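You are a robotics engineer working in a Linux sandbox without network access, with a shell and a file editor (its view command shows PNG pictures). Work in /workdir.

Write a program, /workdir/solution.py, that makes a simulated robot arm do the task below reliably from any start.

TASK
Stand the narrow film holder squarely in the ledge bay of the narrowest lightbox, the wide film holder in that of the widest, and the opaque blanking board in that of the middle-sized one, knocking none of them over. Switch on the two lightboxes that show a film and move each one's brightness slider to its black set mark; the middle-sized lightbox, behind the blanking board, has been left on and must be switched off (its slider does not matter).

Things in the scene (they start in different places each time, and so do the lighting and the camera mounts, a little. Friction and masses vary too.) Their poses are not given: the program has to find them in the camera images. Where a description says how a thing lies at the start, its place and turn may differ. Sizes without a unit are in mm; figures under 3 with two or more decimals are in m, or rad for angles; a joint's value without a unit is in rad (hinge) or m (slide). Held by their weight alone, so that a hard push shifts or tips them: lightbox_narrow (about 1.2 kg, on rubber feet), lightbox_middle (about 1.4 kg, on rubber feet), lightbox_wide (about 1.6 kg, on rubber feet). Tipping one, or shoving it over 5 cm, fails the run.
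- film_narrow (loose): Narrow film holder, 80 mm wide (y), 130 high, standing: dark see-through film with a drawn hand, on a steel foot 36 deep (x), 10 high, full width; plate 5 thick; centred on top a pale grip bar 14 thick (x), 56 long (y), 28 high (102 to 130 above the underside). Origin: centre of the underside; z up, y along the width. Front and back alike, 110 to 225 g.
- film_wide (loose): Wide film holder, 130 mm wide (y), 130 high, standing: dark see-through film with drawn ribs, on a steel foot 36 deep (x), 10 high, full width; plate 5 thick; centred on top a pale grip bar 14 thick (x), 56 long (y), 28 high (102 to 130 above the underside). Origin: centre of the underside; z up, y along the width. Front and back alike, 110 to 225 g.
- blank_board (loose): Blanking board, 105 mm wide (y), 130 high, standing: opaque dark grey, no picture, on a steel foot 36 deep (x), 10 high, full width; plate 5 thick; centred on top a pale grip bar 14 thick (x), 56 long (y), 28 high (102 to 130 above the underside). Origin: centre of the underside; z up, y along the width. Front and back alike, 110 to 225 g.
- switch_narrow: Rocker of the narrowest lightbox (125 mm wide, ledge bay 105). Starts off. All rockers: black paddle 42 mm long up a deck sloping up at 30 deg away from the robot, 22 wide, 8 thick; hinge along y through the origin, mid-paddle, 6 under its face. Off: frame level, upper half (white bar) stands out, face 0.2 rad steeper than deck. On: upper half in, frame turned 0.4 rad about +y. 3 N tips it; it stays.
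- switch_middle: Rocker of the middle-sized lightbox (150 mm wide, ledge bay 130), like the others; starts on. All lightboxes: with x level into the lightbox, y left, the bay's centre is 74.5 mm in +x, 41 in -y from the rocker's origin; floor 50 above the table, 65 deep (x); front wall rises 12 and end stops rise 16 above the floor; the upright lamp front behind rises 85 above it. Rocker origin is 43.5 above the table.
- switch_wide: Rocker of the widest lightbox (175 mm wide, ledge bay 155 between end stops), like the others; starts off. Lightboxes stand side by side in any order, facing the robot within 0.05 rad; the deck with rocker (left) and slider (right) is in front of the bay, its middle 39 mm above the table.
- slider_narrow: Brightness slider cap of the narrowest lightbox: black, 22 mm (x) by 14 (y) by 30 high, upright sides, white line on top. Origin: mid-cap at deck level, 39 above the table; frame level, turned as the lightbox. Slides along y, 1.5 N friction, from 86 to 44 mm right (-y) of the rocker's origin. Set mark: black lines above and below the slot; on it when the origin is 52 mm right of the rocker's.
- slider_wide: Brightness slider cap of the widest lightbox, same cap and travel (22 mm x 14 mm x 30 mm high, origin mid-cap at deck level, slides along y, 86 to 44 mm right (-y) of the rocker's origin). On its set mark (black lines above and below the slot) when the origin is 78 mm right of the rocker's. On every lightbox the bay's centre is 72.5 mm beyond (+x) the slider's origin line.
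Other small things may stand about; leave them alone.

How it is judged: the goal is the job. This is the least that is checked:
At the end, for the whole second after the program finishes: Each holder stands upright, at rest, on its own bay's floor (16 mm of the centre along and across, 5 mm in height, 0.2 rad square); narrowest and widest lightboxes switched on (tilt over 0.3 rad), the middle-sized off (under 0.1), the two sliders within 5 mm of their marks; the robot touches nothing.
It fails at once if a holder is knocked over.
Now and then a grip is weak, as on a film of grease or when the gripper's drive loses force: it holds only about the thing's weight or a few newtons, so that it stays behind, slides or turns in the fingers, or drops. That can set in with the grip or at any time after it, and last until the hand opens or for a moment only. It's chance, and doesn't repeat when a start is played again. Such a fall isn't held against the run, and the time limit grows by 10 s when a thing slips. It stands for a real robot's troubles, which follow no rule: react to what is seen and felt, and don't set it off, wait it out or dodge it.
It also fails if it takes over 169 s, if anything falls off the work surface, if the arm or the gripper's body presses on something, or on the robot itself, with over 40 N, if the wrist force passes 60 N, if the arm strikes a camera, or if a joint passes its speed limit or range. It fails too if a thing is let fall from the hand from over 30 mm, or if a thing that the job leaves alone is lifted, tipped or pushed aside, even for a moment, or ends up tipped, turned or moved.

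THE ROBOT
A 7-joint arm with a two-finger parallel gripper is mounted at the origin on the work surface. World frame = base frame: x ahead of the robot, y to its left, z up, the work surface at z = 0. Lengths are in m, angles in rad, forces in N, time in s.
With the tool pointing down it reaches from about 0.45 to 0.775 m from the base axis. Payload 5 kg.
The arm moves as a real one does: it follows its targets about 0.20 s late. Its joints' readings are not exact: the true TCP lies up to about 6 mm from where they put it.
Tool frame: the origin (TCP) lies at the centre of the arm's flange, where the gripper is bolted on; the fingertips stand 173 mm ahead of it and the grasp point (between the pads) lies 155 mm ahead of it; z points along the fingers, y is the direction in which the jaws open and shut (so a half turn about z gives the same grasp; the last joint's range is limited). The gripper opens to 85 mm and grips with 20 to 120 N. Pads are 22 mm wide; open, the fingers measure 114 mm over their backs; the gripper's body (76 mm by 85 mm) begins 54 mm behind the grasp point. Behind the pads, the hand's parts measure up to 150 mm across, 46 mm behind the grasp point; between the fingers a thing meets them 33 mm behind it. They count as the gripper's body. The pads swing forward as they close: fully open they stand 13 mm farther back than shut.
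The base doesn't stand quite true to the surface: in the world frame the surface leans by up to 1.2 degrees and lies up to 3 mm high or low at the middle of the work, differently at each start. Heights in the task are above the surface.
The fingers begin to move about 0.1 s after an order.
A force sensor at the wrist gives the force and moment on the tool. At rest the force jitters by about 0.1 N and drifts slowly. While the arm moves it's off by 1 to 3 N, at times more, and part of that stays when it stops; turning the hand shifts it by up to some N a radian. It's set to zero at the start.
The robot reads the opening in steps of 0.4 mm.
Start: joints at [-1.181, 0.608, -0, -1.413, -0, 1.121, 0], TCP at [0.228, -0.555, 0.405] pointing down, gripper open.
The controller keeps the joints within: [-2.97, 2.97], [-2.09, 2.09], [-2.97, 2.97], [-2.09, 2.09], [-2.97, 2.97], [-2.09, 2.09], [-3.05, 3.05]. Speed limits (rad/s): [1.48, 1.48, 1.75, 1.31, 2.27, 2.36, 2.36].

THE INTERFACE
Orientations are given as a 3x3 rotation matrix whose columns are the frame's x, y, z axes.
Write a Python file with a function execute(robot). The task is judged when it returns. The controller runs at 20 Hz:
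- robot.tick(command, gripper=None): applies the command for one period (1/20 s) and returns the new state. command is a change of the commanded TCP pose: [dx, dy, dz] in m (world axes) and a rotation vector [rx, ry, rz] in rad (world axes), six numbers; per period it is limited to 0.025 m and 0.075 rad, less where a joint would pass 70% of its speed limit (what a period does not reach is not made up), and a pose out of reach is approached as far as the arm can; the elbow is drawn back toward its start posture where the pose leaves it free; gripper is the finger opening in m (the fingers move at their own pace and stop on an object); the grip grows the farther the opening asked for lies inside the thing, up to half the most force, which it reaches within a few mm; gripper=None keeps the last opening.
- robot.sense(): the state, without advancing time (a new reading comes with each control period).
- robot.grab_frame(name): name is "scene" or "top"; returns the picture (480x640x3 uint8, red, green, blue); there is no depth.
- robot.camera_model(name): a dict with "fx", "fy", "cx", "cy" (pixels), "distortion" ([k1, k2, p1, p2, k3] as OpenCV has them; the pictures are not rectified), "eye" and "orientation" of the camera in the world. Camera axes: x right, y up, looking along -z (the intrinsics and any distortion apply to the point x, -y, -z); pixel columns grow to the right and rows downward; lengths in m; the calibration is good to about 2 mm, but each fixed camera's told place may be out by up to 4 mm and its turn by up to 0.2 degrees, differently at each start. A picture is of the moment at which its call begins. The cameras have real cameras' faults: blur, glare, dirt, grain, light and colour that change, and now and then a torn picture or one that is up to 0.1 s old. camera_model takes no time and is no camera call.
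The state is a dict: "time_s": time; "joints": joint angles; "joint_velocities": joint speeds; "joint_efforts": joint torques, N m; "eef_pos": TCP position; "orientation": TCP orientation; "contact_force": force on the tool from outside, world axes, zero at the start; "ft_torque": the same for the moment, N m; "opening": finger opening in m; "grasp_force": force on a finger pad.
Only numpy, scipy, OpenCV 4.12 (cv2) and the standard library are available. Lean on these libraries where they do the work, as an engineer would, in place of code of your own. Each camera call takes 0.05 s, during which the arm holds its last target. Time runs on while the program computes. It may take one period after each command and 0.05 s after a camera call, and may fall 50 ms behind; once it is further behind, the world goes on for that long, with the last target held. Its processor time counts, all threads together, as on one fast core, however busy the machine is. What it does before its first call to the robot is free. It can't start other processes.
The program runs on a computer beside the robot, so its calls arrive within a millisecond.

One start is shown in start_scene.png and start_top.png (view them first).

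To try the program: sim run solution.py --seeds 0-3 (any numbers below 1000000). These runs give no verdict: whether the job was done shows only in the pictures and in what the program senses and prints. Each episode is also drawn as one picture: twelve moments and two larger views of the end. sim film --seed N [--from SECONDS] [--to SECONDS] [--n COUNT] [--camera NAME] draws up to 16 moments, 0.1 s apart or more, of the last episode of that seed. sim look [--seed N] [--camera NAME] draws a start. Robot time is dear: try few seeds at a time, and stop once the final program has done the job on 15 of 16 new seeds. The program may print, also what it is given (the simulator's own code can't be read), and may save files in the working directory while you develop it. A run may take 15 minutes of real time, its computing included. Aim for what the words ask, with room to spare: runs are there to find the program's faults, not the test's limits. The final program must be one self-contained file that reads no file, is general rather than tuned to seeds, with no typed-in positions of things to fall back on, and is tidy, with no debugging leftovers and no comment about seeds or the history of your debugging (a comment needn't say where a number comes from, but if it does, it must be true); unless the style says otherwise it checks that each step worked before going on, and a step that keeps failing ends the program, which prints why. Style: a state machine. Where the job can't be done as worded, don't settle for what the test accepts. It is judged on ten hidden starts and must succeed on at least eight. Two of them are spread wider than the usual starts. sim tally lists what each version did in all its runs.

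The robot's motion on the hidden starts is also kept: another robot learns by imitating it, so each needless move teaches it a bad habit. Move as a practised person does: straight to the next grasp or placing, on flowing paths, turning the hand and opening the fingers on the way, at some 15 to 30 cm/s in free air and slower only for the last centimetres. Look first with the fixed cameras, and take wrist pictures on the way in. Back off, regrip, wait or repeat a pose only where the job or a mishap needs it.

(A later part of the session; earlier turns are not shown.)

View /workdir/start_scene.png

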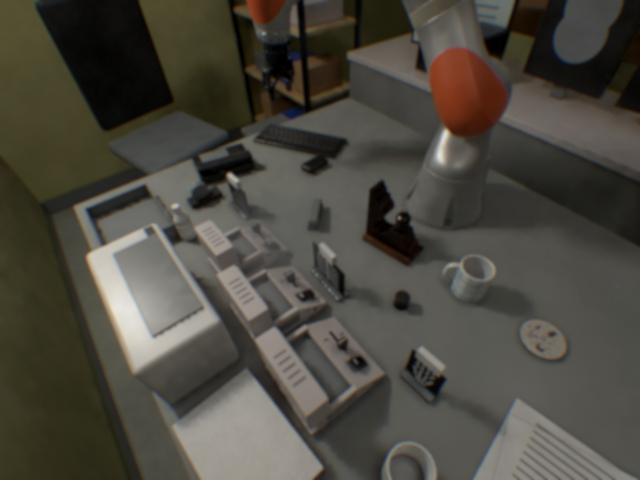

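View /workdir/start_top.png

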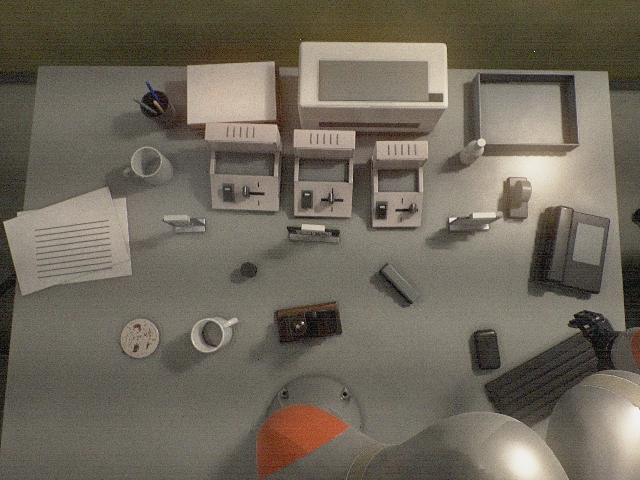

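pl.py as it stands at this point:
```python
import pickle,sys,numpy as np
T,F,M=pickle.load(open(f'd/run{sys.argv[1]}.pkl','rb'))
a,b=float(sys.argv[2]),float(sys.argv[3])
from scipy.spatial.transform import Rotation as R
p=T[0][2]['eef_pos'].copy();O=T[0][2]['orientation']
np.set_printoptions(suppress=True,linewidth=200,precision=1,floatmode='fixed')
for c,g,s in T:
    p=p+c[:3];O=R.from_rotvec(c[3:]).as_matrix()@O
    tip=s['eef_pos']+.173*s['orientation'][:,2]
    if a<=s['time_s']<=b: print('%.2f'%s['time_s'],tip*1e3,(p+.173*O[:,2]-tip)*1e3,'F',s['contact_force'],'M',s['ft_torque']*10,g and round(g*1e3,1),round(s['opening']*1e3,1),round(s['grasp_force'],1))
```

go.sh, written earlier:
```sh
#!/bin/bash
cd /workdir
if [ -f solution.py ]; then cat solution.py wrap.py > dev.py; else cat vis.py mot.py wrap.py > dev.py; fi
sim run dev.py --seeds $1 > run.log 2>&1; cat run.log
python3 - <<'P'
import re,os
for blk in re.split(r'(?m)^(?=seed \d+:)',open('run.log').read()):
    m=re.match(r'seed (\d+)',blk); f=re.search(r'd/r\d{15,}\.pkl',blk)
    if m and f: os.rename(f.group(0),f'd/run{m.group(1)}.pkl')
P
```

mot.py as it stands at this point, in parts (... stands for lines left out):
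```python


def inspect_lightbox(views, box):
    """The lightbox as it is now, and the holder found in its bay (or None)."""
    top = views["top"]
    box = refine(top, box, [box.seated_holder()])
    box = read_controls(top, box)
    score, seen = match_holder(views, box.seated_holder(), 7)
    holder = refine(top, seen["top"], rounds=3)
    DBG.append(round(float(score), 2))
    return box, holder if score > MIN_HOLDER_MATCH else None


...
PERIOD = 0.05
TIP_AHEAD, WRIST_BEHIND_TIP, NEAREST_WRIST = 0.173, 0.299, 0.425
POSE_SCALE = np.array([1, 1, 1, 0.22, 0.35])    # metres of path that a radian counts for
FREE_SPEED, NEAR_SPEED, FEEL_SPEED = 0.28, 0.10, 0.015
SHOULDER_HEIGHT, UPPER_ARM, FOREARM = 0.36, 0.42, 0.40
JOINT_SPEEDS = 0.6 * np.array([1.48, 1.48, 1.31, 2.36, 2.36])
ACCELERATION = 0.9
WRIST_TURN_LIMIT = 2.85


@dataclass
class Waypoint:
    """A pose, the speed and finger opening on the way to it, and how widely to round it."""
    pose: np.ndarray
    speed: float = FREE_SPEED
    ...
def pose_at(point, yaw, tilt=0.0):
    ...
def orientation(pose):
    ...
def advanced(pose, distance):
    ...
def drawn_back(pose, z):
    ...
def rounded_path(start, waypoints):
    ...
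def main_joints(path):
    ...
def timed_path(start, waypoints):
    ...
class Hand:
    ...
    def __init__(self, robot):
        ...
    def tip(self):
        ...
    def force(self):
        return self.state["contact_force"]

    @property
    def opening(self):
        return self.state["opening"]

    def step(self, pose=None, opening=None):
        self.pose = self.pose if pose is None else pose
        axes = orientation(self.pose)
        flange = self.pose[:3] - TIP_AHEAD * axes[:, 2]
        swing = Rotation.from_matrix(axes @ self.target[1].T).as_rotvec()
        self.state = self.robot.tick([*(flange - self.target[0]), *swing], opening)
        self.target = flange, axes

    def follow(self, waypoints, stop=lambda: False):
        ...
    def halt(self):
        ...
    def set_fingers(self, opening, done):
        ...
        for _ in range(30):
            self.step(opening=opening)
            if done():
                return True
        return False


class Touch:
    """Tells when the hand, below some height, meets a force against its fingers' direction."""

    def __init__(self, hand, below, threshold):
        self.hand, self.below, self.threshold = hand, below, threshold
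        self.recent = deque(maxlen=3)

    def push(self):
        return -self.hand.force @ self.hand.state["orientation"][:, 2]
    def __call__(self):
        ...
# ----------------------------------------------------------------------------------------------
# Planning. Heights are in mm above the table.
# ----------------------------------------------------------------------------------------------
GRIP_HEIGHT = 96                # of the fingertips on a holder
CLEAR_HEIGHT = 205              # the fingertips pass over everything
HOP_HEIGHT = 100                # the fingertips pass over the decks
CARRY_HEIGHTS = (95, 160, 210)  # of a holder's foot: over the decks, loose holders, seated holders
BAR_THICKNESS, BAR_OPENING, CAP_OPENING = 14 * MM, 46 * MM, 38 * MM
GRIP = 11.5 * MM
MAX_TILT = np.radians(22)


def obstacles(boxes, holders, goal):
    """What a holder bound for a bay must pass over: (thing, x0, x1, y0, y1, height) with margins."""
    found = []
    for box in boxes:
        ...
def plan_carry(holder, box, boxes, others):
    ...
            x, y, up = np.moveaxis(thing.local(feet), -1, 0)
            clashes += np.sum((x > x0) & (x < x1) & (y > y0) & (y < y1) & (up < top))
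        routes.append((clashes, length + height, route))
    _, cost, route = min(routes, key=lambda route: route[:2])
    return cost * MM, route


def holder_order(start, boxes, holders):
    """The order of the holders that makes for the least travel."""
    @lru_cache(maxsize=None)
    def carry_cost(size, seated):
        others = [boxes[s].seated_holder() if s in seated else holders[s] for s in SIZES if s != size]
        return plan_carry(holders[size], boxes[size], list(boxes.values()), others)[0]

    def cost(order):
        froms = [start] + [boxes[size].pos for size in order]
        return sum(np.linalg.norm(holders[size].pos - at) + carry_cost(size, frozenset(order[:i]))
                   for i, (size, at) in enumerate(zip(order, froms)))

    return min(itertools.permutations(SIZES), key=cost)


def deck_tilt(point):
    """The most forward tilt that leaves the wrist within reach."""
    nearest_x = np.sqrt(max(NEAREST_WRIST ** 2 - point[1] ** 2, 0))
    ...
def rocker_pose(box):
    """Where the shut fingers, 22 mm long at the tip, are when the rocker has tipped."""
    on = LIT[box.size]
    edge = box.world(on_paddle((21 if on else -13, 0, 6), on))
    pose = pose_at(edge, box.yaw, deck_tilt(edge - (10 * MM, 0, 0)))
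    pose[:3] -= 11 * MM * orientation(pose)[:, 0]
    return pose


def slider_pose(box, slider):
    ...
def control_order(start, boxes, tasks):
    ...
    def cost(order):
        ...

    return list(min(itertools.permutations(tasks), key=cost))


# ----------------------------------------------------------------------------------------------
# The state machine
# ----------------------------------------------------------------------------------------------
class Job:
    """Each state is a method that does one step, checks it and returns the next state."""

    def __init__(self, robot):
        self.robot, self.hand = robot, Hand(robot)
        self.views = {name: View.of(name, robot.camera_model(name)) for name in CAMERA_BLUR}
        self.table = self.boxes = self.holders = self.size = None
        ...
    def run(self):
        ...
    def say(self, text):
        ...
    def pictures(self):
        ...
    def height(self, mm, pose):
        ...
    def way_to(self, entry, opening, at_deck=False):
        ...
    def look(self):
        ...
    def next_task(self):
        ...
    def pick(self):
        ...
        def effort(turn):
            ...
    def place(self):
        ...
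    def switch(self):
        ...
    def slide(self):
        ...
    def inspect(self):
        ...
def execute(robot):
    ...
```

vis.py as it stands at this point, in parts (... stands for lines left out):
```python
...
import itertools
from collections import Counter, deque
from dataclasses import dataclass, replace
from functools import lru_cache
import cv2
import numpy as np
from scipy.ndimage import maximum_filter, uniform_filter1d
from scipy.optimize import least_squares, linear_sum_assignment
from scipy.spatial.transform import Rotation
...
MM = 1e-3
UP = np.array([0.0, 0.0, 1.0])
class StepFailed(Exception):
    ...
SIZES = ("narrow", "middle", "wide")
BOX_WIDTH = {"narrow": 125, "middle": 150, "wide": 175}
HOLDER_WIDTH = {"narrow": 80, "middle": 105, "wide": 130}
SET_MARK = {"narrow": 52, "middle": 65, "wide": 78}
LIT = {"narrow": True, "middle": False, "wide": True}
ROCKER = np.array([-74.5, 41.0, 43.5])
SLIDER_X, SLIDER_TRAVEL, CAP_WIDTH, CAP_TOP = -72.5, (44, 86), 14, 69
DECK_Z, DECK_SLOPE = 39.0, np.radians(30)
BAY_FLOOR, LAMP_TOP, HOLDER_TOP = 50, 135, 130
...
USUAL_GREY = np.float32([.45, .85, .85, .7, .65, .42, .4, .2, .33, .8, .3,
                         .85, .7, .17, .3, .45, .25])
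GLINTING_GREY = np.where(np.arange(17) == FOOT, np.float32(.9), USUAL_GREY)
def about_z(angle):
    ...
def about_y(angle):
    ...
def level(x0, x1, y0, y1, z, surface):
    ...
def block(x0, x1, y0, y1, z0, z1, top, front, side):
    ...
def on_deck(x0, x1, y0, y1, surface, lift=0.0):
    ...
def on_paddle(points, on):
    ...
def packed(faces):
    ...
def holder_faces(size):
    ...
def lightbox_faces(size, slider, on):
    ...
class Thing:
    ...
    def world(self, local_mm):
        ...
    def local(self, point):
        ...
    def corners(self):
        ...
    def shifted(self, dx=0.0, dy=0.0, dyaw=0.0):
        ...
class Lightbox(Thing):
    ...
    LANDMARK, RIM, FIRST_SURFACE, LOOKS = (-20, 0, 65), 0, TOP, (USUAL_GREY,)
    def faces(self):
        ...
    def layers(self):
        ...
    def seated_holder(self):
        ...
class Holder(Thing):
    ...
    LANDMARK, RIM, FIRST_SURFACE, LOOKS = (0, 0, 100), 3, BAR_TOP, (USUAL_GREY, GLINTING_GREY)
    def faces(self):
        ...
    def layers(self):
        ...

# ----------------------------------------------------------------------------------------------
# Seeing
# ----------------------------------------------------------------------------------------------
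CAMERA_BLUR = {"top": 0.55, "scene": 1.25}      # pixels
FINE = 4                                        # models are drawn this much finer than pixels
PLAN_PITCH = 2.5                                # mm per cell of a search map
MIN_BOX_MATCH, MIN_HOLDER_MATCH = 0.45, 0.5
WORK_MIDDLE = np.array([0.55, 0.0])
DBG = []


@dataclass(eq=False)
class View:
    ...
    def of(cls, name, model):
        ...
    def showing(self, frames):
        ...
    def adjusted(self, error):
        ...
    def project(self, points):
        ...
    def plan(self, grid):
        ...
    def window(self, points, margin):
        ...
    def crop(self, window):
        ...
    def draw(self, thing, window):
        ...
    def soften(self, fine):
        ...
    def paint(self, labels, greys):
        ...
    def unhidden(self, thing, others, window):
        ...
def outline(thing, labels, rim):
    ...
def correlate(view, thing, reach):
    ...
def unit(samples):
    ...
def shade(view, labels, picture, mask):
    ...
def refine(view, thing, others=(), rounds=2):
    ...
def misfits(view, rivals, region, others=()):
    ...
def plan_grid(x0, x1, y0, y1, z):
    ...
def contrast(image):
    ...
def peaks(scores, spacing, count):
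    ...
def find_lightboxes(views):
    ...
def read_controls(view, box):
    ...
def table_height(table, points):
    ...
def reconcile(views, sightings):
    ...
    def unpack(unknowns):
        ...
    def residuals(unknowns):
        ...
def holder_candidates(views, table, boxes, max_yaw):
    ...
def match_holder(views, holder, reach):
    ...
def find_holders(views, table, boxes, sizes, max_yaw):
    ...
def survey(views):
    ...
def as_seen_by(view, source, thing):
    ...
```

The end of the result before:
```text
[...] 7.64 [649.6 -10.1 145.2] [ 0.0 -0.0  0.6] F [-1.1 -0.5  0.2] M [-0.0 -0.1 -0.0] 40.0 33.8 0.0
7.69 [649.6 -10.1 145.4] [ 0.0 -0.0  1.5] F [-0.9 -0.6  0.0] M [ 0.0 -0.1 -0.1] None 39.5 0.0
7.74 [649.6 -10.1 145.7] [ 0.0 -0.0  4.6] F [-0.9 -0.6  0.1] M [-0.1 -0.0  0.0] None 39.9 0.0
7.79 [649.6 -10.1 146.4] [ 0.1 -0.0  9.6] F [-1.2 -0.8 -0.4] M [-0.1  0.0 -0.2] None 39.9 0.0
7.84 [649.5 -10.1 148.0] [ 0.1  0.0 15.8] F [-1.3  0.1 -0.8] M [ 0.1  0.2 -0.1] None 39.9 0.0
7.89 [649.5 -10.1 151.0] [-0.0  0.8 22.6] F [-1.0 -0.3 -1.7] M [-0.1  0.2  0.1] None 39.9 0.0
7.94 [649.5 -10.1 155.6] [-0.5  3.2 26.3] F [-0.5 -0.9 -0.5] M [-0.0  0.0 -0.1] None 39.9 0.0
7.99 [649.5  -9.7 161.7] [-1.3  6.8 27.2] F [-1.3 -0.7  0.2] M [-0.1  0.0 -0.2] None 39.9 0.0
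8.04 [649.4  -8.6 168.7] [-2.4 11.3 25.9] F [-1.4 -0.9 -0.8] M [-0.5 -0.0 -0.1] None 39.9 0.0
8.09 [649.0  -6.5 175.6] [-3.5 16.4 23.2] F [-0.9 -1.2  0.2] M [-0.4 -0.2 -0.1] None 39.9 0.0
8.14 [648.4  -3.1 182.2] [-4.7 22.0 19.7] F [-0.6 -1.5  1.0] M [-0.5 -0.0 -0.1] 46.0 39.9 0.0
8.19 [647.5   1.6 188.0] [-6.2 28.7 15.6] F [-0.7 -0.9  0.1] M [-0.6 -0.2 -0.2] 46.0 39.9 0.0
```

```bash
cd /workdir; python3 pl.py 1 25.9 28.2; echo; python3 pl.py 1 33.7 35;echo; python3 pl.py 1 23.3 24.6; echo; python3 pl.py 1 29.2 30.2
```

View /workdir/pics/film_16_1.png

```text
25.94 [574.2 -55.8  71.2] [ 3.6  0.8 -8.6] F [0.4 3.5 1.0] M [0.1 3.9 0.6] None 38.0 0.0
25.99 [575.2 -55.5  68.8] [ 3.3  0.5 -8.0] F [-0.2  3.5  1.1] M [0.0 3.7 0.7] None 38.0 0.0
26.04 [576.1 -55.3  66.6] [ 3.2  0.3 -7.7] F [0.3 3.5 1.2] M [-0.2  4.0  0.7] None 38.0 0.0
26.09 [577.0 -55.2  64.5] [ 3.0  0.2 -7.4] F [0.9 3.6 0.9] M [0.0 3.9 0.6] None 38.0 0.0
26.14 [577.8 -55.1  62.5] [ 2.8  0.1 -6.9] F [0.1 3.0 0.7] M [-0.1  3.8  0.6] None 38.0 0.0
26.19 [578.6 -55.1  60.6] [ 2.2  0.1 -5.6] F [0.2 3.5 0.7] M [-0.0  3.9  0.6] None 38.0 0.0
26.24 [579.2 -55.0  58.9] [ 1.6  0.0 -3.9] F [0.7 3.4 0.5] M [-0.1  4.0  0.5] None 38.0 0.0
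26.29 [579.7 -55.0  57.6] [ 1.1  0.0 -2.5] F [0.3 3.5 0.7] M [-0.1  3.8  0.7] None 38.0 0.0
26.34 [580.1 -55.0  56.7] [ 0.7  0.0 -1.6] F [0.3 3.7 0.8] M [-0.1  3.9  0.4] None 38.0 0.0
26.39 [580.4 -55.0  56.1] [ 0.5  0.0 -1.0] F [0.0 3.4 0.7] M [-0.1  3.9  0.7] None 38.0 0.0
26.44 [580.5 -55.0  55.7] [ 0.3  0.0 -0.6] F [0.1 3.5 0.8] M [-0.0  3.9  0.5] None 38.0 0.0
26.49 [580.6 -55.0  55.4] [ 0.2 -0.0 -0.4] F [0.1 3.5 0.8] M [-0.2  4.0  0.7] None 38.0 0.0
26.54 [580.7 -55.0  55.3] [ 0.1 -0.0 -0.2] F [0.0 3.5 0.8] M [-0.0  3.9  0.6] 38.0 38.0 0.0
26.59 [580.7 -55.0  55.2] [ 0.1 -0.0 -0.1] F [0.0 3.6 0.9] M [0.1 4.0 0.7] 36.0 38.0 0.0
26.64 [580.8 -55.0  55.1] [ 0.1  0.0 -0.1] F [0.1 3.4 1.1] M [-0.1  3.9  0.5] 34.0 38.0 0.0
26.69 [580.8 -55.0  55.1] [ 0.0  0.0 -0.1] F [-0.1  3.4  1.2] M [-0.2  3.9  0.5] 32.0 36.1 0.0
26.74 [580.8 -55.0  55.1] [ 0.0  0.0 -0.0] F [0.1 3.4 1.0] M [-0.1  3.8  0.6] 30.0 34.2 0.0
26.79 [580.8 -55.1  55.1] [ 0.0  0.1 -0.0] F [-0.6  2.0  2.5] M [-3.2  4.1 -0.7] 28.0 31.9 0.8
26.84 [580.8 -55.1  55.1] [-0.0  0.1 -0.0] F [-0.6  1.9  2.6] M [-3.3  4.0 -0.6] 26.0 30.0 0.8
26.89 [580.8 -55.1  55.1] [-0.0  0.1 -0.0] F [-0.6  1.9  2.5] M [-3.3  4.0 -0.6] 24.0 28.1 0.8
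26.94 [580.8 -55.1  55.1] [-0.0  0.1 -0.0] F [-0.5  2.0  2.4] M [-3.2  3.8 -0.5] 22.0 26.2 0.8
26.99 [580.8 -55.1  55.1] [-0.0  0.1 -0.0] F [-0.4  2.0  2.5] M [-3.1  3.9 -0.7] 20.0 23.9 0.8
27.04 [580.8 -55.1  55.1] [-0.0  0.1 -0.0] F [-0.4  1.9  2.6] M [-3.1  3.8 -0.6] 18.0 22.0 0.8
27.09 [580.8 -55.1  55.1] [-0.0  0.1 -0.0] F [-0.5  2.0  2.7] M [-3.1  3.6 -0.7] 16.0 20.1 0.8
27.14 [580.8 -55.1  55.1] [-0.0  0.1 -0.0] F [-0.5  2.0  2.6] M [-3.3  3.6 -0.6] 14.0 18.2 0.8
27.19 [580.8 -55.1  55.1] [-0.0  0.1 -0.0] F [-0.4  2.0  2.7] M [-3.0  3.8 -0.5] 13.0 16.0 0.8
27.24 [580.8 -55.1  55.1] [-0.0  0.1 -0.0] F [-0.4  2.0  2.6] M [-3.3  3.8 -0.7] 13.0 14.1 0.8
27.29 [580.8 -55.1  55.1] [-0.0  0.1 -0.1] F [-2.4  2.0  6.4] M [-2.5  5.1 -0.2] 13.0 13.3 20.5
27.34 [580.8 -55.1  55.1] [-0.1  1.3 -0.1] F [-2.1  1.9  6.0] M [-2.6  4.6 -0.2] None 13.3 20.6
27.39 [580.8 -55.1  55.1] [-0.2  4.6 -0.1] F [-2.2  1.5  5.8] M [-3.1  4.8 -0.3] None 13.3 20.6
27.44 [580.8 -54.5  55.1] [-0.4  8.9 -0.1] F [-2.3  1.2  5.9] M [-3.1  4.9 -0.5] None 13.3 20.6
27.49 [580.7 -53.0  55.1] [-0.5 12.4 -0.1] F [-2.3  0.7  6.1] M [-3.5  4.5 -0.5] None 13.3 20.6
27.54 [580.7 -50.5  55.1] [-0.7 14.5 -0.1] F [-1.8  0.8  6.7] M [-3.6  4.3 -0.7] None 13.3 20.6
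27.59 [580.5 -47.1  55.1] [-0.6 13.5 -0.1] F [-2.2  1.5  6.9] M [-3.4  4.3 -0.6] None 13.3 20.7
27.64 [580.4 -43.5  55.1] [-0.5 10.5 -0.1] F [-2.0  1.8  6.6] M [-3.1  4.2 -0.6] None 13.3 20.7
27.69 [580.3 -40.2  55.2] [-0.4  7.3 -0.1] F [-2.2  2.1  7.2] M [-2.8  4.2 -0.4] None 13.3 20.7
27.74 [580.2 -37.7  55.2] [-0.3  4.8 -0.1] F [-2.4  2.3  6.8] M [-2.7  3.6 -0.5] None 13.3 20.7
27.79 [580.1 -36.0  55.2] [-0.3  3.1 -0.1] F [-2.1  2.1  6.8] M [-2.7  3.4 -0.3] None 13.3 20.6
27.84 [580.1 -34.9  55.2] [-0.2  2.0 -0.1] F [-1.6  2.3  6.3] M [-2.9  3.1 -0.5] None 13.3 20.6
27.89 [580.1 -34.2  55.2] [-0.2  1.3 -0.1] F [-1.4  2.2  5.9] M [-2.8  3.1 -0.4] None 13.3 20.6
27.94 [580.0 -33.8  55.2] [-0.2  0.8 -0.1] F [-1.2  2.1  5.9] M [-2.7  2.7 -0.4] None 13.3 20.5
27.99 [580.0 -33.5  55.2] [-0.1  0.6 -0.1] F [-1.1  2.1  5.8] M [-2.6  2.8 -0.4] 26.0 13.3 20.5
28.04 [580.0 -33.4  55.2] [-0.1  0.4 -0.1] F [-1.1  2.0  5.7] M [-2.9  2.6 -0.4] 26.0 13.3 20.5
28.09 [579.9 -33.2  55.1] [-0.1  0.2 -0.1] F [0.1 3.6 1.0] M [0.1 4.0 0.7] 26.0 19.4 0.0
28.14 [579.9 -33.1  55.1] [-0.0  0.1 -0.0] F [0.2 3.5 1.1] M [-0.0  4.0  0.6] 26.0 25.5 0.0
28.19 [579.9 -33.0  55.1] [-0.4  0.1  1.1] F [0.3 3.6 0.9] M [-0.1  4.0  0.7] None 25.8 0.0

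33.74 [552.5 169.7  57.9] [ 1.5 -0.0 -3.7] F [-0.1  3.6  0.7] M [-0.1  3.9  0.6] None 38.0 0.0
33.79 [553.0 169.7  56.6] [ 1.0 -0.0 -2.4] F [0.4 3.3 0.7] M [-0.1  3.9  0.5] None 38.0 0.0
33.84 [553.4 169.7  55.7] [ 0.7  0.0 -1.5] F [0.2 3.6 0.9] M [0.0 3.9 0.5] None 38.0 0.0
33.89 [553.6 169.6  55.2] [ 0.4  0.1 -1.0] F [0.1 3.2 0.9] M [-0.0  3.8  0.5] None 38.0 0.0
33.94 [553.7 169.6  54.8] [ 0.3  0.0 -0.6] F [-0.0  3.4  0.9] M [-0.0  4.1  0.4] None 38.0 0.0
33.99 [553.8 169.7  54.6] [ 0.2  0.0 -0.4] F [0.2 3.1 1.2] M [-0.1  3.7  0.5] None 38.0 0.0
34.04 [553.9 169.7  54.4] [ 0.1  0.0 -0.2] F [0.1 3.2 0.9] M [-0.0  4.0  0.6] 38.0 38.0 0.0
34.09 [553.9 169.7  54.3] [ 0.1  0.0 -0.1] F [0.0 3.2 1.2] M [-0.1  3.7  0.7] 36.0 38.0 0.0
34.14 [554.0 169.7  54.3] [ 0.1  0.0 -0.1] F [0.2 3.3 1.1] M [0.1 3.9 0.5] 34.0 38.0 0.0
34.19 [554.0 169.7  54.3] [ 0.0  0.0 -0.1] F [0.1 3.3 1.1] M [-0.0  3.9  0.6] 32.0 36.1 0.0
34.24 [554.0 169.7  54.2] [ 0.0  0.0 -0.0] F [0.0 3.3 1.4] M [-0.3  3.9  0.5] 30.0 34.2 0.1
34.29 [554.0 169.6  54.2] [ 0.0  0.1 -0.0] F [-0.4  1.7  2.6] M [-3.2  4.0 -0.7] 28.0 31.9 0.7
34.34 [554.0 169.5  54.2] [ 0.0  0.1 -0.0] F [-0.5  1.8  2.5] M [-3.3  3.9 -0.5] 26.0 30.0 0.8
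34.39 [554.0 169.5  54.2] [ 0.0  0.1 -0.0] F [-0.4  1.8  2.4] M [-3.4  4.0 -0.6] 24.0 28.1 0.8
34.44 [554.0 169.5  54.2] [ 0.0  0.1 -0.0] F [-0.5  1.8  2.6] M [-3.2  4.0 -0.6] 22.0 26.2 0.8
34.49 [554.0 169.5  54.2] [ 0.0  0.1 -0.0] F [-0.5  1.8  2.5] M [-3.4  3.9 -0.5] 20.0 23.9 0.8
34.54 [554.0 169.5  54.2] [0.0 0.1 0.0] F [-0.4  1.8  2.6] M [-3.3  4.0 -0.6] 18.0 22.0 0.8
34.59 [554.0 169.5  54.2] [ 0.0  0.1 -0.0] F [-0.4  1.8  2.6] M [-3.2  3.9 -0.6] 16.0 20.1 0.8
34.64 [554.0 169.5  54.2] [ 0.0  0.1 -0.0] F [-0.4  1.8  2.6] M [-3.2  3.9 -0.6] 14.0 18.2 0.8
34.69 [554.0 169.5  54.2] [0.0 0.1 0.0] F [-0.5  1.8  2.6] M [-3.3  4.1 -0.7] 13.0 16.0 0.8
34.74 [554.0 169.5  54.2] [0.0 0.1 0.0] F [-0.6  1.9  2.7] M [-3.3  4.1 -0.7] 13.0 14.1 0.8
34.79 [554.0 169.6  54.2] [ 0.0  0.1 -0.0] F [-2.5  1.8  6.2] M [-3.6  5.1 -0.3] 13.0 13.3 21.0
34.84 [554.0 169.6  54.2] [ 0.0 -1.0 -0.0] F [-2.2  1.8  5.6] M [-3.5  4.9 -0.3] None 13.3 21.1
34.89 [554.0 169.5  54.2] [ 0.0 -4.3 -0.0] F [-2.3  3.9  5.0] M [0.8 5.6 1.3] None 13.3 21.0
34.94 [554.0 169.2  54.2] [ 0.1 -8.9 -0.0] F [-2.2  5.6  4.5] M [3.2 5.9 2.1] None 13.3 21.0
34.99 [554.0 167.7  54.2] [  0.1 -12.4  -0.0] F [-2.5  5.3  4.8] M [3.4 6.5 2.1] None 13.3 21.0

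23.34 [ 545.6 -187.8   61.4] [  6.4   0.1 -16.9] F [-0.4  3.2  0.2] M [-0.2  3.9  0.6] None 0.0 0.0
23.39 [ 547.6 -187.8   56.1] [  4.7   0.0 -12.3] F [0.1 3.3 0.1] M [-0.2  4.1  0.8] None 0.0 0.0
23.44 [ 549.1 -187.7   52.0] [ 3.4 -0.0 -8.9] F [0.3 3.3 0.0] M [-0.1  4.0  0.5] None 0.0 0.0
23.49 [ 550.3 -187.7   49.1] [ 2.6 -0.0 -6.7] F [ 0.5  2.5 -0.1] M [0.1 3.8 0.7] None 0.0 0.0
23.54 [ 551.1 -187.7   46.9] [ 2.0 -0.0 -5.1] F [0.2 3.6 0.5] M [-0.0  3.9  0.6] None 0.0 0.0
23.59 [ 551.7 -187.7   45.2] [ 1.7 -0.0 -4.2] F [-0.0  3.3  1.1] M [0.1 3.9 0.6] None 0.0 0.0
23.64 [ 552.2 -187.7   44.0] [ 1.5 -0.0 -3.6] F [-0.2  3.3  0.8] M [-0.2  4.2  0.6] None 0.0 0.0
23.69 [ 552.6 -187.7   42.9] [ 1.3 -0.0 -3.2] F [0.3 3.5 0.8] M [-0.2  3.9  0.6] None 0.0 0.0
23.74 [ 553.0 -187.7   42.0] [ 1.2 -0.0 -3.0] F [0.0 3.1 1.0] M [-0.2  3.9  0.5] None 0.0 0.0
23.79 [ 553.3 -187.7   41.1] [ 1.2 -0.0 -2.9] F [0.2 3.1 1.2] M [-0.1  3.9  0.4] None 0.0 0.0
23.84 [ 553.7 -187.7   40.4] [ 1.1 -0.0 -2.8] F [0.1 3.1 1.1] M [-0.3  3.8  0.7] None 0.0 0.0
23.89 [ 553.9 -187.7   39.6] [ 1.1  0.0 -2.7] F [-2.7  3.3  3.8] M [-0.3  7.5  0.5] None -0.0 1.8
23.94 [ 554.1 -187.7   38.8] [ 1.3 -0.0 -2.6] F [-4.1  3.3  3.6] M [-0.6 10.7  0.4] None -0.0 2.0
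23.99 [ 554.2 -187.7   38.0] [ 1.4 -0.0 -2.6] F [-5.3  3.6  3.5] M [-0.8 13.2  0.2] None -0.0 2.2
24.04 [ 554.4 -187.7   37.3] [ 1.5 -0.0 -2.5] F [-6.3  3.2  3.2] M [-1.0 15.0 -0.1] None -0.0 2.4
24.09 [ 554.6 -187.7   36.5] [ 1.6 -0.0 -2.4] F [-7.1  3.0  3.0] M [-1.2 16.4  0.1] None 0.0 2.5
24.14 [ 554.8 -187.7   35.8] [ 1.7 -0.0 -2.4] F [-6.9  3.3  2.8] M [-0.9 15.7  0.3] None 0.0 2.4
24.19 [ 555.1 -187.7   35.1] [ 1.6 -0.0 -2.4] F [-6.6  3.2  3.0] M [-0.1 16.0  0.2] None -0.0 2.5
24.24 [ 555.4 -187.7   34.4] [ 1.6 -0.1 -2.4] F [-6.4  3.2  2.5] M [-0.2 15.9  0.3] None -0.0 2.5
24.29 [ 555.7 -187.7   33.7] [ 1.6 -0.1 -2.4] F [-6.2  3.2  2.5] M [-0.4 16.0  0.4] None -0.0 2.5
24.34 [ 556.0 -187.7   33.0] [ 1.6 -0.1 -2.4] F [-6.3  2.7  2.4] M [-0.4 16.0  0.4] None -0.0 2.6
24.39 [ 556.3 -187.7   32.3] [ 1.6 -0.0 -2.4] F [-11.1   3.6  12.1] M [ 0.5 16.0  1.0] None -0.0 7.8
24.44 [ 556.6 -187.7   31.8] [-0.9  0.0  1.9] F [-14.8   4.5  22.1] M [ 1.9 15.5  1.3] None -0.0 13.1
24.49 [ 556.7 -187.7   31.7] [-1.5 -0.0  3.1] F [-13.8   5.4  21.9] M [ 3.4 13.9  2.0] None -0.0 12.9
24.54 [ 556.4 -187.7   32.2] [-2.4  0.0  5.7] F [-7.5  4.6 10.7] M [ 2.6 10.9  1.7] None -0.0 6.5
24.59 [ 555.9 -187.6   33.2] [-4.0 -0.1  9.9] F [-0.6  3.5 -0.2] M [0.2 4.9 0.7] None -0.0 0.1

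29.24 [574.3  27.2  67.9] [ 3.5  0.9 -8.8] F [-0.1  4.1 -0.1] M [0.1 4.0 0.6] None 0.0 0.0
29.29 [575.4  27.5  65.1] [ 2.6  0.5 -6.7] F [0.0 3.2 0.5] M [-0.0  3.9  0.7] None 0.0 0.0
29.34 [576.2  27.7  62.9] [ 2.1  0.3 -5.2] F [0.0 3.3 0.6] M [-0.1  4.0  0.5] None 0.0 0.0
29.39 [576.9  27.9  61.2] [ 1.7  0.2 -4.2] F [0.2 3.8 0.8] M [-0.1  4.1  0.7] None 0.0 0.0
29.44 [577.4  27.9  59.9] [ 1.5  0.1 -3.6] F [0.1 3.7 0.9] M [0.0 3.8 0.6] None 0.0 0.0
29.49 [577.8  28.0  58.9] [ 1.3  0.1 -3.3] F [0.0 3.5 0.9] M [-0.1  3.7  0.5] None 0.0 0.0
29.54 [578.2  28.0  57.9] [ 1.2  0.1 -3.0] F [0.2 3.5 0.8] M [-0.1  4.0  0.5] None 0.0 0.0
29.59 [578.6  28.0  57.2] [ 1.1  0.0 -3.0] F [0.6 3.5 5.9] M [ 0.1 -0.8  0.8] None -0.0 1.9
29.64 [579.2  28.1  56.6] [ 0.8  0.0 -3.0] F [1.8 3.6 7.4] M [ 0.0 -4.8  0.6] None -0.0 2.2
29.69 [579.6  28.1  55.9] [ 0.7 -0.0 -3.1] F [1.4 3.7 6.9] M [-0.0 -3.7  0.8] None -0.0 2.1
29.74 [580.0  28.1  55.2] [ 0.6 -0.0 -3.1] F [1.7 3.7 7.4] M [ 0.1 -4.4  0.7] None -0.0 2.2
29.79 [580.3  28.1  54.5] [ 0.5 -0.0 -3.1] F [1.9 3.7 7.5] M [ 0.1 -6.3  0.7] None -0.0 2.3
29.84 [580.6  28.1  53.8] [ 0.5 -0.0 -3.1] F [2.5 3.5 8.1] M [ 0.4 -7.5  0.8] None -0.0 2.5
29.89 [581.0  28.1  53.2] [ 0.4 -0.0 -3.1] F [3.0 3.8 8.0] M [ 0.4 -7.0  0.8] None -0.0 2.5
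29.94 [581.3  28.1  52.5] [ 0.3 -0.1 -3.2] F [4.1 4.1 9.8] M [  0.9 -12.2   1.1] None -0.0 3.3
29.99 [581.8  28.1  52.0] [ 0.1 -0.1 -3.3] F [ 0.8  4.0 19.3] M [  0.6 -11.4   1.0] None -0.0 8.5
30.04 [582.3  28.1  51.5] [-1.0 -0.0  1.9] F [-3.9  3.8 30.8] M [ -0.2 -10.3   0.7] None -0.0 15.0
30.09 [582.4  28.1  51.4] [-1.7  0.0  2.9] F [-6.5  3.6 31.3] M [-0.3 -5.9  0.4] None -0.0 15.6
30.14 [582.2  28.1  52.0] [-3.2  0.0  5.3] F [ 1.5  3.2 11.5] M [-1.0 -6.5  0.3] None -0.0 4.9
30.19 [581.4  28.2  52.8] [-5.2 -0.0  9.3] F [-0.2  3.7 -0.1] M [-0.0  4.0  0.4] None -0.0 0.0
```

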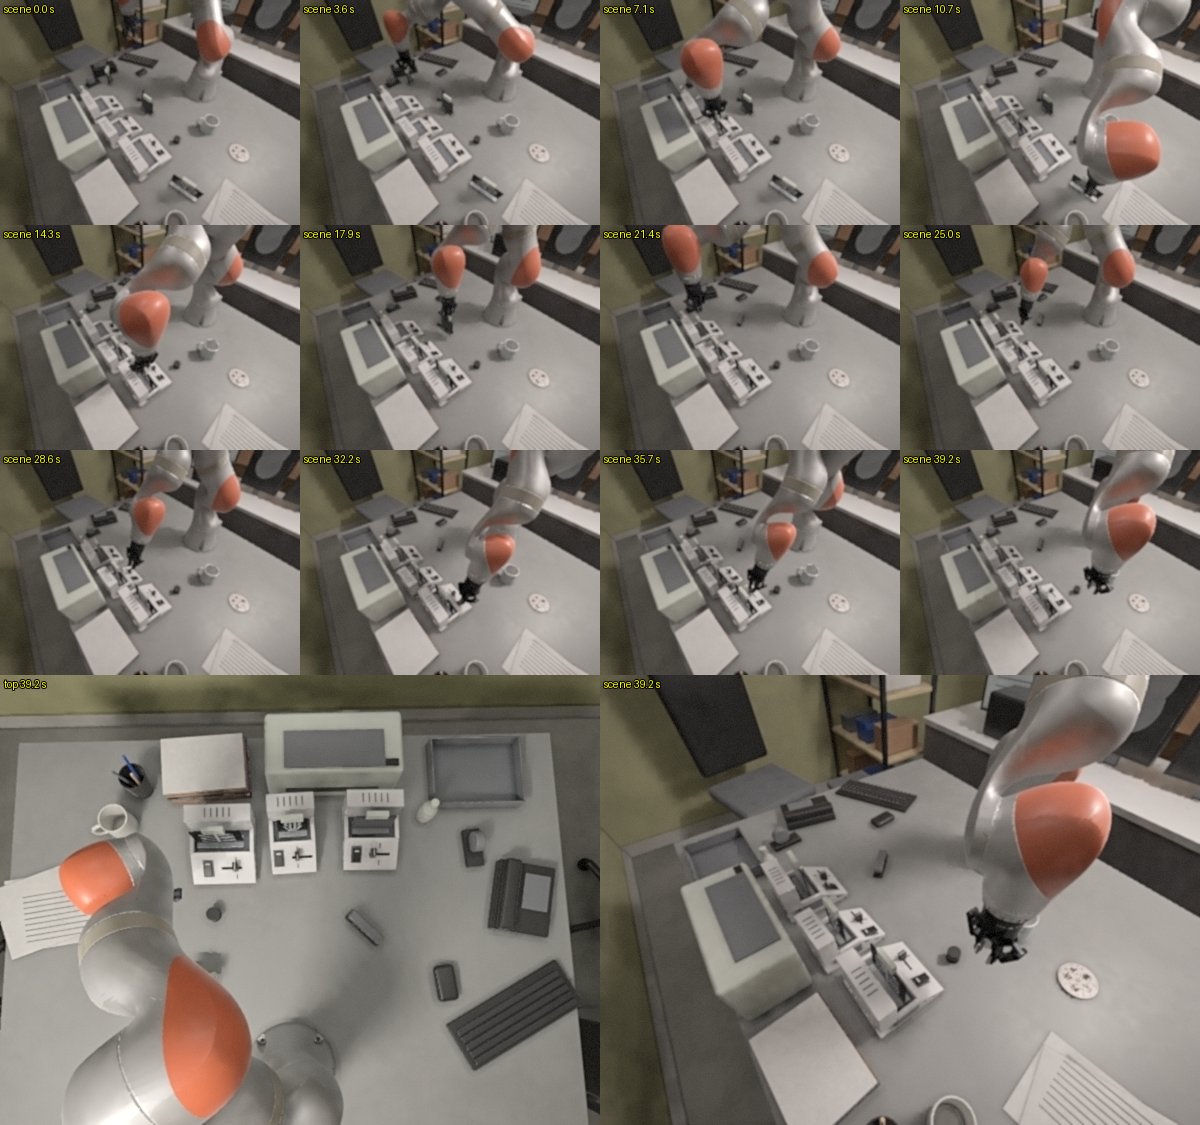

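```bash
cd /workdir; python3 - <<'E'
t=open('vis.py').read()+open('mot.py').read()
def rep(a,b):
    global t
    assert a in t,a
    t=t.replace(a,b)
a=t.index('def inspect_lightbox'); b=t.index('# ---',a)
t=t[:a]+'''def holder_in_bay(view, box):
    """The holder that the picture shows standing in the lightbox's bay, or None."""
    holder = refine(view, correlate(view, box.seated_holder(), 7)[1])
    present, absent = misfits(view, [holder, box], holder.corners())
    DBG.append((round(float(present / absent), 2), round(correlate(view, holder, 1)[0], 2)))
    return holder if present < MAX_SEATED_MISFIT * absent else None


'''+t[b:]
rep('MIN_BOX_MATCH, MIN_HOLDER_MATCH = 0.45, 0.5','MIN_BOX_MATCH, MIN_HOLDER_MATCH, MAX_SEATED_MISFIT = 0.45, 0.5, 0.6')
rep('on_paddle((21 if on','on_paddle((24 if on')
rep('''BAR_THICKNESS, BAR_OPENING, CAP_OPENING = 14 * MM, 46 * MM, 38 * MM
GRIP = 11.5 * MM
''','''WIDE_OPEN, HALF_OPEN, GRIP, POINTING = 46 * MM, 34 * MM, 12.9 * MM, 5 * MM   # finger openings
''')
a=t.index('class Touch'); b=t.index('# ---',a)
t=t[:a]+'''class Touch:
    """Watches the force against the fingertips on the last stretch before a pose."""

    def __init__(self, hand, pose, stretch, limit):
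        self.hand, self.pose, self.stretch, self.limit = hand, pose, stretch, limit
        self.free = deque(maxlen=5)
        self.first = None                       # the depth at which something was first felt

    def depth(self):
        """How far the fingertips are beyond the pose."""
        return (self.hand.tip - self.pose[:3]) @ orientation(self.pose)[:, 2]

    def __call__(self):
        push = -self.hand.force @ self.hand.state["orientation"][:, 2]
        rise = push - np.median(self.free) if self.free else 0.0
        near = np.linalg.norm(self.hand.tip - self.pose[:3]) < self.stretch
        if not near and rise < BUMP_FORCE:
            self.free.append(push)
            return False
        if rise < 2:
            self.first = None
        elif self.first is None:
            self.first = self.depth()
        return rise > self.limit


'''+t[b:]
rep('WRIST_TURN_LIMIT = 2.85','WRIST_TURN_LIMIT = 2.85\nBUMP_FORCE = 7.0')
a=t.index('class Job:')
t=t[:a]+'''MAX_TRIES = 4
HOLDER_TOLERANCE, SQUARE_TOLERANCE, SLIDER_TOLERANCE = 13.5, 0.12, 3.0      # mm, rad, mm


class Job:
    """Each state is a method that does one step, checks it and returns the next state."""

    def __init__(self, robot):
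        self.robot, self.hand = robot, Hand(robot)
        self.views = {name: View.of(name, robot.camera_model(name)) for name in CAMERA_BLUR}
        self.table = self.boxes = self.holders = None
        self.tasks, self.size, self.route = [], None, None
        self.at_deck = False
        self.tries = Counter()
        self.unchecked = {}                     # size: where the hand was when it let the holder go
        self.offsets = ([], [], [])             # per axis: the arm's readings less the cameras'

    def run(self):
        state = self.look
        while state:
            try:
                state = state()
            except StepFailed as failure:
                self.say(f"{state.__name__}: {failure}")
                step = state.__name__, self.size
                self.tries[step] += 1
                if self.tries[step] >= MAX_TRIES:
                    return self.say("stopping, as this step keeps failing")
                state = self.look if self.boxes is None else self.inspect

    def say(self, text):
        print(f"{self.hand.state['time_s']:5.1f} s  {text}")

    def picture(self, name, frames=3):
        return self.views[name].showing([self.robot.grab_frame(name) for _ in range(frames)])

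    def offset(self):
        return pose_at([np.mean(samples) if samples else 0.0 for samples in self.offsets], 0.0)

    def above(self, pose, height):
        return drawn_back(pose, table_height(self.table, pose) + height * MM)

    def way_to(self, entry, opening, at_deck=False):
        """Waypoints that leave the hand's place and come down along the fingers to a pose."""
        here = self.hand.pose
        if at_deck and self.at_deck:
            leave, arrive = self.above(here, HOP_HEIGHT), self.above(entry, HOP_HEIGHT)
            low, high = sorted((here[1], entry[1]))
            front = min(box.pos[0] - 70 * MM for box in self.boxes.values()
                        if low - 0.12 < box.pos[1] < high + 0.12)
            leave[0], arrive[0] = min(leave[0], front), min(arrive[0], front)
            way = [Waypoint(leave, rounding=(0.028, 0.03)),
                   Waypoint(arrive, rounding=(0.03, 0.018), opening=opening)]
        else:
            leave, arrive = self.above(here, CLEAR_HEIGHT), self.above(entry, CLEAR_HEIGHT)
            way = [Waypoint(leave, rounding=(0.04, 0.05))] if leave[2] > here[2] + 0.01 else []
            middle = ((leave if way else here) + arrive) / 2
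            if np.hypot(*middle[:2]) < NEAREST_WRIST + 0.02:
                middle[:2] *= (NEAREST_WRIST + 0.09) / np.hypot(*middle[:2])
                way.append(Waypoint(middle, rounding=(0.3, 0.3), opening=opening))
            way.append(Waypoint(arrive, rounding=(0.08, 0.055), opening=opening))
        self.at_deck = at_deck
        return way + [Waypoint(entry, opening=opening)]

    def plan(self):
        """List what is left to do: first the holders, which stand in the way of the controls."""
        order = holder_order(self.hand.tip, self.boxes, self.holders, self.misplaced())
        controls = [("switch", size) for size, box in self.boxes.items() if box.on != LIT[size]]
        controls += [("slide", size) for size, box in self.boxes.items()
                     if LIT[size] and abs(box.slider - SET_MARK[size]) > SLIDER_TOLERANCE]
        start = self.boxes[order[-1]].pos if order else self.hand.tip
        self.tasks = [("pick", size) for size in order] + control_order(start, self.boxes, controls)

    def misplaced(self):
        return [size for size, box in self.boxes.items()
                if self.holders[size].box is None
                or abs(box.local(self.holders[size].pos)[:2]).max() > HOLDER_TOLERANCE
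                or abs(self.holders[size].yaw - box.yaw) > SQUARE_TOLERANCE]

    def learn_from(self, holder):
        """The fingers centred the holder, so it shows where the hand really was along x."""
        if holder.size in self.unchecked:
            miss = (self.unchecked.pop(holder.size) - holder.pos)[0]
            self.say(f"DBG x offset {miss / MM:.1f} {DBG[-1]}")
            if abs(miss) < 15 * MM:
                self.offsets[0].append(miss)

    # States ------------------------------------------------------------------------------------

    def look(self):
        views = {name: self.picture(name) for name in self.views}
        self.views, self.table, self.boxes, self.holders = survey(views)
        self.say(f"DBG {DBG}")
        self.boxes = {size: replace(box, on=not LIT[size]) for size, box in self.boxes.items()}
        self.plan()
        return self.next_task

    def next_task(self):
        if not self.tasks:
            return self.inspect
        kind, self.size = self.tasks.pop(0)
        self.tries[kind, self.size, "begun"] += 1
        if self.tries[kind, self.size, "begun"] > MAX_TRIES:
            return self.say(f"stopping, as '{kind} {self.size}' keeps having no effect")
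        self.say(f"{kind} {self.size}")
        return getattr(self, kind)

    def pick(self):
        hand, holder, box = self.hand, self.holders[self.size], self.boxes[self.size]

        def effort(turn):
            wrist = max(abs(np.arctan2(t.pos[1], t.pos[0]) - t.yaw - turn) for t in (holder, box))
            return max(wrist, WRIST_TURN_LIMIT), abs(holder.yaw + turn - hand.pose[3])

        to_hand = pose_at(UP * GRIP_HEIGHT * MM, min((-np.pi / 2, np.pi / 2), key=effort))
        to_hand += self.offset()
        others = [other for other in self.holders.values() if other is not holder]
        self.route = [replace(waypoint, pose=waypoint.pose + to_hand)
                      for waypoint in plan_carry(holder, box, list(self.boxes.values()), others)[1]]
        grip = pose_at(holder.pos, holder.yaw) + to_hand
        way = self.way_to(advanced(grip, -40 * MM), WIDE_OPEN) + [Waypoint(grip, NEAR_SPEED)]
        if hand.follow(way, Touch(hand, grip, 0.0, BUMP_FORCE)):
            hand.halt()
            raise StepFailed("the fingers met something on the way to the grip bar")
        hand.step(opening=GRIP)
        self.glance()
        if not hand.set_fingers(GRIP, hand.gripping):
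            hand.set_fingers(WIDE_OPEN, lambda: hand.opening > HALF_OPEN)
            raise StepFailed("the fingers did not close on the grip bar")
        return self.place

    def glance(self):
        """While the fingers close, look at a seated holder that the arm does not hide."""
        top = self.views["top"]
        for size in list(self.unchecked):
            box = self.boxes[size]
            shade_y = top.eye[1] + (self.hand.tip[1] - top.eye[1]) * np.array([1.0, 1.7])
            if not shade_y.min() - 0.2 < box.pos[1] < shade_y.max() + 0.2:
                holder = holder_in_bay(self.picture("top", 1), box)
                if holder:
                    self.learn_from(holder)
                return

    def place(self):
        hand, box = self.hand, self.boxes[self.size]
        floor = advanced(self.route[-1].pose, 20 * MM)
        route = self.route + [Waypoint(advanced(floor, -9 * MM), NEAR_SPEED),
                              Waypoint(advanced(floor, 14 * MM), FEEL_SPEED)]
        touch = Touch(hand, floor, 15 * MM, 3)
        stopped = hand.follow(route, lambda: touch() or not hand.gripping())
        hand.halt()
        if not hand.gripping():
            self.say(f"DBG LOST {hand.tip}")
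            for _ in range(10):
                hand.step(opening=0.0)
            hand.set_fingers(WIDE_OPEN, lambda: hand.opening > HALF_OPEN)
            raise StepFailed("the holder slipped out")
        self.say(f"DBG contact {stopped} {((hand.tip - floor[:3]) / MM).round(1)}")
        hand.set_fingers(WIDE_OPEN, lambda: hand.opening > 26 * MM)
        self.holders[self.size], self.unchecked[self.size] = box.seated_holder(), hand.tip
        return self.next_task

    def switch(self):
        hand, pressed = self.hand, rocker_pose(self.boxes[self.size]) + self.offset()
        way = self.way_to(advanced(pressed, -28 * MM), POINTING, at_deck=True)
        way += [Waypoint(advanced(pressed, -14 * MM), NEAR_SPEED),
                Waypoint(advanced(pressed, 10 * MM), FEEL_SPEED)]
        touch = Touch(hand, pressed, 18 * MM, 13)
        stopped = hand.follow(way, touch)
        hand.halt()
        self.say(f"DBG rocker {stopped} {(touch.first or 0) / MM:.1f} {touch.depth() / MM:.1f}")
        if not stopped or touch.depth() - touch.first < 2.5 * MM:
            raise StepFailed("the rocker was not felt to tip")
        return self.next_task

    def slide(self):
        hand, box, offset = self.hand, self.boxes[self.size], self.offset()
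        around, opening = slider_pose(box, box.slider) + offset, WIDE_OPEN
        if self.offsets[1]:
            opening = HALF_OPEN
        way = self.way_to(advanced(around, -26 * MM), opening, at_deck=True)
        if hand.follow(way + [Waypoint(around, 0.035)], Touch(hand, around, 28 * MM, 4)):
            hand.halt()
            raise StepFailed("a finger came down on something beside the slider")
        left = about_z(box.yaw)[:, 1]
        miss = hand.close_feeling(left)
        self.say(f"DBG miss {miss / MM:.1f} {box.slider}")
        held = hand.set_fingers(GRIP, hand.gripping)
        if held:
            self.offsets[1].append(offset[1] + miss)
            travel = (box.slider - SET_MARK[self.size]) * MM + miss
            hand.follow([Waypoint(around + pose_at(left * travel, 0.0), NEAR_SPEED)])
        hand.set_fingers(26 * MM, lambda: hand.opening > 18 * MM)
        if not held:
            raise StepFailed("the fingers did not close on the slider's cap")
        return self.next_task

    def inspect(self):
        """Draw back beside the row, look at the whole job and take up whatever is not right."""
        hand = self.hand
        side = np.sign(hand.pose[1])
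        end = max(self.boxes.values(), key=lambda box: side * box.pos[1])
        lookout = pose_at(end.world((-170, side * 110, 170)), hand.pose[3])
        rise = self.above(hand.pose, 140 if self.at_deck else CLEAR_HEIGHT)
        hand.follow([Waypoint(rise, rounding=(0.05, 0.08)), Waypoint(lookout)])
        self.at_deck, self.size = False, None
        top, missing = self.picture("top"), []
        for size, box in self.boxes.items():
            DBG.clear()
            box = self.boxes[size] = read_controls(top, refine(top, box, [box.seated_holder()]))
            holder = holder_in_bay(top, box)
            self.say(f"DBG {size} {box.on} {box.slider} {DBG} {holder and box.local(holder.pos).round(1)} {holder and round(holder.yaw - box.yaw, 3)}")
            if holder:
                self.holders[size] = holder
                self.learn_from(holder)
            else:
                missing.append(size)
        if missing:
            views = {"top": top, "scene": self.picture("scene")}
            found = find_holders(views, self.table, self.boxes.values(), missing, np.pi / 2)
            self.holders.update({size: seen["top"] for size, seen in found.items()})
        self.plan()
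        return self.next_task if self.tasks else self.say("the job is done")


def execute(robot):
    Job(robot).run()
'''
rep('''def holder_order(start, boxes, holders):
    """The order of the holders that makes for the least travel."""''','''def holder_order(start, boxes, holders, sizes):
    """The order of some holders that makes for the least travel."""''')
rep('return min(itertools.permutations(SIZES), key=cost)','return min(itertools.permutations(sizes), key=cost)')
rep('''    def step(self, pose=None''','''    def gripping(self):
        return self.state["grasp_force"] > 6 and self.opening < 16 * MM

    def step(self, pose=None''')
rep('''

class Touch:''','''
    def close_feeling(self, left):
        """Close on a slider's cap. Returns how far left of the fingers' middle it stood."""
        before, start = self.opening, self.opening
        rest = []
        for count in range(1, 30):
            self.step(opening=max(start - 2 * MM * count, GRIP))
            if count <= 2:                      # the fingers have not begun to move yet
                rest.append(self.force @ left)
            push = self.force @ left - np.mean(rest)
            if self.opening < (CAP_WIDTH + 0.5) * MM:
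                break
            if abs(push) > 0.65:
                return np.sign(push) * ((before + self.opening) / 2 - CAP_WIDTH * MM) / 2
            before = self.opening
        return 0.0


class Touch:''')
open('solution.py','w').write(t)
E
./go.sh 2-5
```

```text
seed 2: ran (40.23 s, 0.88 s of it while the program computed)
  peaks (forces smoothed over 0.04 s; joint_speed as a share of its limit): {'wrist_N': 37.82, 'joint_speed': 0.7}
  printed:
      0.0 s  DBG [[0.65, 0.66, 0.74], -1.0, 1.36, -1.3, (0.5, [-0.3, -0.3, 14.0]), 0.79, 0.79, 0.78, 0.41, [[1.43, 1.02, 0.0], [0.0, 0.33, 0.42], [0.69, 0.0, 0.42]], (2.3, [-0.3, -1.8, 15.0])]
      0.0 s  pick narrow
      9.3 s  DBG contact True [ 0.2 -0.1 -0.8]
      9.5 s  pick middle
     14.8 s  DBG contact True [0.2 0.1 1.7]
     15.1 s  pick wide
     20.9 s  DBG contact True [0.3 0.  2.2]
     21.1 s  switch wide
     24.5 s  DBG rocker True -11.0 -3.4
     24.5 s  slide wide
     27.0 s  DBG miss -4.5 57.5
     28.0 s  switch middle
     31.0 s  DBG rocker True -8.3 0.6
     31.0 s  slide narrow
     33.8 s  DBG miss 6.4 76.5
     35.1 s  switch narrow
     37.0 s  DBG rocker True -10.4 -2.9
     38.7 s  DBG narrow True 51.5 [1.32, (0.2, 0.82)] [-2.6 -0.1 50. ] -0.012
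     38.7 s  DBG x offset 2.5 (0.2, 0.82)
     38.7 s  DBG middle False 82.0 [-0.9, (0.17, 0.72)] [-1.3 -0.4 50. ] -0.002
     38.7 s  DBG x offset -0.0 (0.17, 0.72)
     38.7 s  DBG wide True 75.5 [1.29, (0.29, 0.8)] [ 0.2  2.7 50. ] 0.002
     38.7 s  DBG x offset -0.6 (0.29, 0.8)
     38.7 s  the job is done
    d/r1799221330316125762.pkl
seed 3: ran (37.33 s, 0.73 s of it while the program computed)
  peaks (forces smoothed over 0.04 s; joint_speed as a share of its limit): {'wrist_N': 48.51, 'joint_speed': 0.7}
  printed:
      0.0 s  DBG [[0.77, 0.71, 0.75], -0.99, 1.69, -1.25, (0.3, [-0.2, -1.5, 6.6]), 0.84, 0.84, 0.77, 0.52, [[0.14, 0.0, 0.2], [2.29, 1.72, 0.0], [0.0, 1.2, 1.27]], (1.5, [-0.5, 6.2, 6.3])]
      0.0 s  pick middle
      6.3 s  DBG contact True [ 0.1 -0.3  1.7]
      6.5 s  pick wide
      9.2 s  DBG x offset 1.8 (0.23, 0.66)
     11.9 s  DBG contact True [0.1 0.2 2.7]
     12.1 s  pick narrow
     18.0 s  DBG contact True [0.4 0.3 2. ]
     18.2 s  switch wide
     22.0 s  DBG rocker True -9.2 -1.8
     22.0 s  slide wide
     24.6 s  DBG miss -1.6 58.0
     25.5 s  switch narrow
     27.8 s  DBG rocker True -10.7 -2.5
     27.8 s  slide narrow
     30.2 s  DBG miss -1.5 75.5
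     31.1 s  switch middle
     33.8 s  DBG rocker True -7.1 -0.4
     35.8 s  DBG narrow True 52.0 [0.99, (0.32, 0.76)] [ 0.4  1.9 50. ] -0.005
     35.8 s  DBG x offset 1.5 (0.32, 0.76)
     35.8 s  DBG middle False 56.0 [-0.91, (0.2, 0.66)] [-1.1  2.7 50. ] 0.006
     35.8 s  DBG wide True 77.0 [0.97, (0.27, 0.71)] [-2.9  0.9 50. ] 0.011
     35.8 s  DBG x offset 2.6 (0.27, 0.71)
     35.8 s  the job is done
    d/r1799221327430912389.pkl
seed 4: ran (39.16 s, 0.76 s of it while the program computed)
  peaks (forces smoothed over 0.04 s; joint_speed as a share of its limit): {'wrist_N': 40.51, 'joint_speed': 0.67}
  printed:
      0.0 s  DBG [[0.73, 0.78, 0.71], -1.56, 1.58, -0.8, (0.7, [0.1, 0.8, -3.4]), 0.85, 0.82, 0.74, 0.52, [[2.01, 1.49, 0.0], [0.0, 0.98, 1.07], [0.14, 0.0, 0.37]], (1.3, [0.2, -3.2, 0.0])]
      0.0 s  pick middle
      7.0 s  DBG contact True [ 0.3 -0.  -2.1]
      7.2 s  pick narrow
     10.4 s  DBG x offset 4.2 (0.2, 0.63)
     13.3 s  DBG contact True [ 0.3  0.3 -0.6]
     13.5 s  pick wide
     19.7 s  DBG contact True [ 0.3  0.1 -0.4]
     19.9 s  switch wide
     23.2 s  DBG rocker True -12.3 -4.3
     23.2 s  slide wide
     25.7 s  DBG miss -5.5 53.0
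     26.8 s  switch middle
     29.6 s  DBG rocker True -9.6 -1.9
     29.6 s  slide narrow
     33.0 s  DBG miss 1.5 72.5
     34.0 s  switch narrow
     35.9 s  DBG rocker True -10.2 -2.8
     37.6 s  DBG narrow True 52.5 [1.55, (0.18, 0.84)] [-4.9  0.1 50. ] -0.016
     37.6 s  DBG x offset 4.4 (0.18, 0.84)
     37.6 s  DBG middle False 76.5 [-1.09, (0.19, 0.62)] [-2.7 -0.6 50. ] -0.003
     37.6 s  DBG wide True 78.0 [1.31, (0.31, 0.76)] [ 1.7  1.2 50. ] -0.006
     37.6 s  DBG x offset 2.6 (0.31, 0.76)
     37.6 s  the job is done
    d/r1799221330962747091.pkl
seed 5: stopped at 31.06 s: the force at the wrist passed 60 N (31.06 s, 0.72 s of it while the program computed)
  peaks (forces smoothed over 0.04 s; joint_speed as a share of its limit): {'wrist_N': 60.03, 'joint_speed': 0.6}
  printed:
      0.0 s  DBG [[0.81, 0.75, 0.81], -1.93, 0.52, -1.16, (0.7, [0.1, 2.0, 15.9]), 0.88, 0.82, 0.81, 0.48, [[1.95, 1.12, 0.0], [0.0, 0.64, 0.76], [1.12, 0.0, 1.03]], (0.9, [-0.0, 7.1, 14.7])]
      0.0 s  pick narrow
      6.6 s  DBG contact True [ 0.2 -0.1 -0.2]
      6.8 s  pick wide
      9.5 s  DBG x offset 0.5 (0.2, 0.85)
     12.5 s  DBG contact True [ 0.3  0.  -1.6]
     12.7 s  pick middle
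     15.6 s  DBG x offset 2.2 (0.18, 0.84)
     18.4 s  DBG contact True [ 0.   0.  -1.6]
     18.6 s  switch middle
     22.4 s  DBG rocker True -7.2 1.7
     22.4 s  switch wide
     25.1 s  DBG rocker True -9.1 -1.3
     25.1 s  slide wide
     27.7 s  DBG miss -2.6 47.5
     28.8 s  switch narrow
     31.0 s  DBG rocker True -9.0 -1.1
     31.0 s  slide narrow
    d/r1799221322247775131.pkl
seed 2 drawn, picture: /workdir/pics/film_20_2.png
seed 3 drawn, picture: /workdir/pics/film_20_3.png
seed 4 drawn, picture: /workdir/pics/film_20_4.png
seed 5 drawn, picture: /workdir/pics/film_20_5.png
4 run
```

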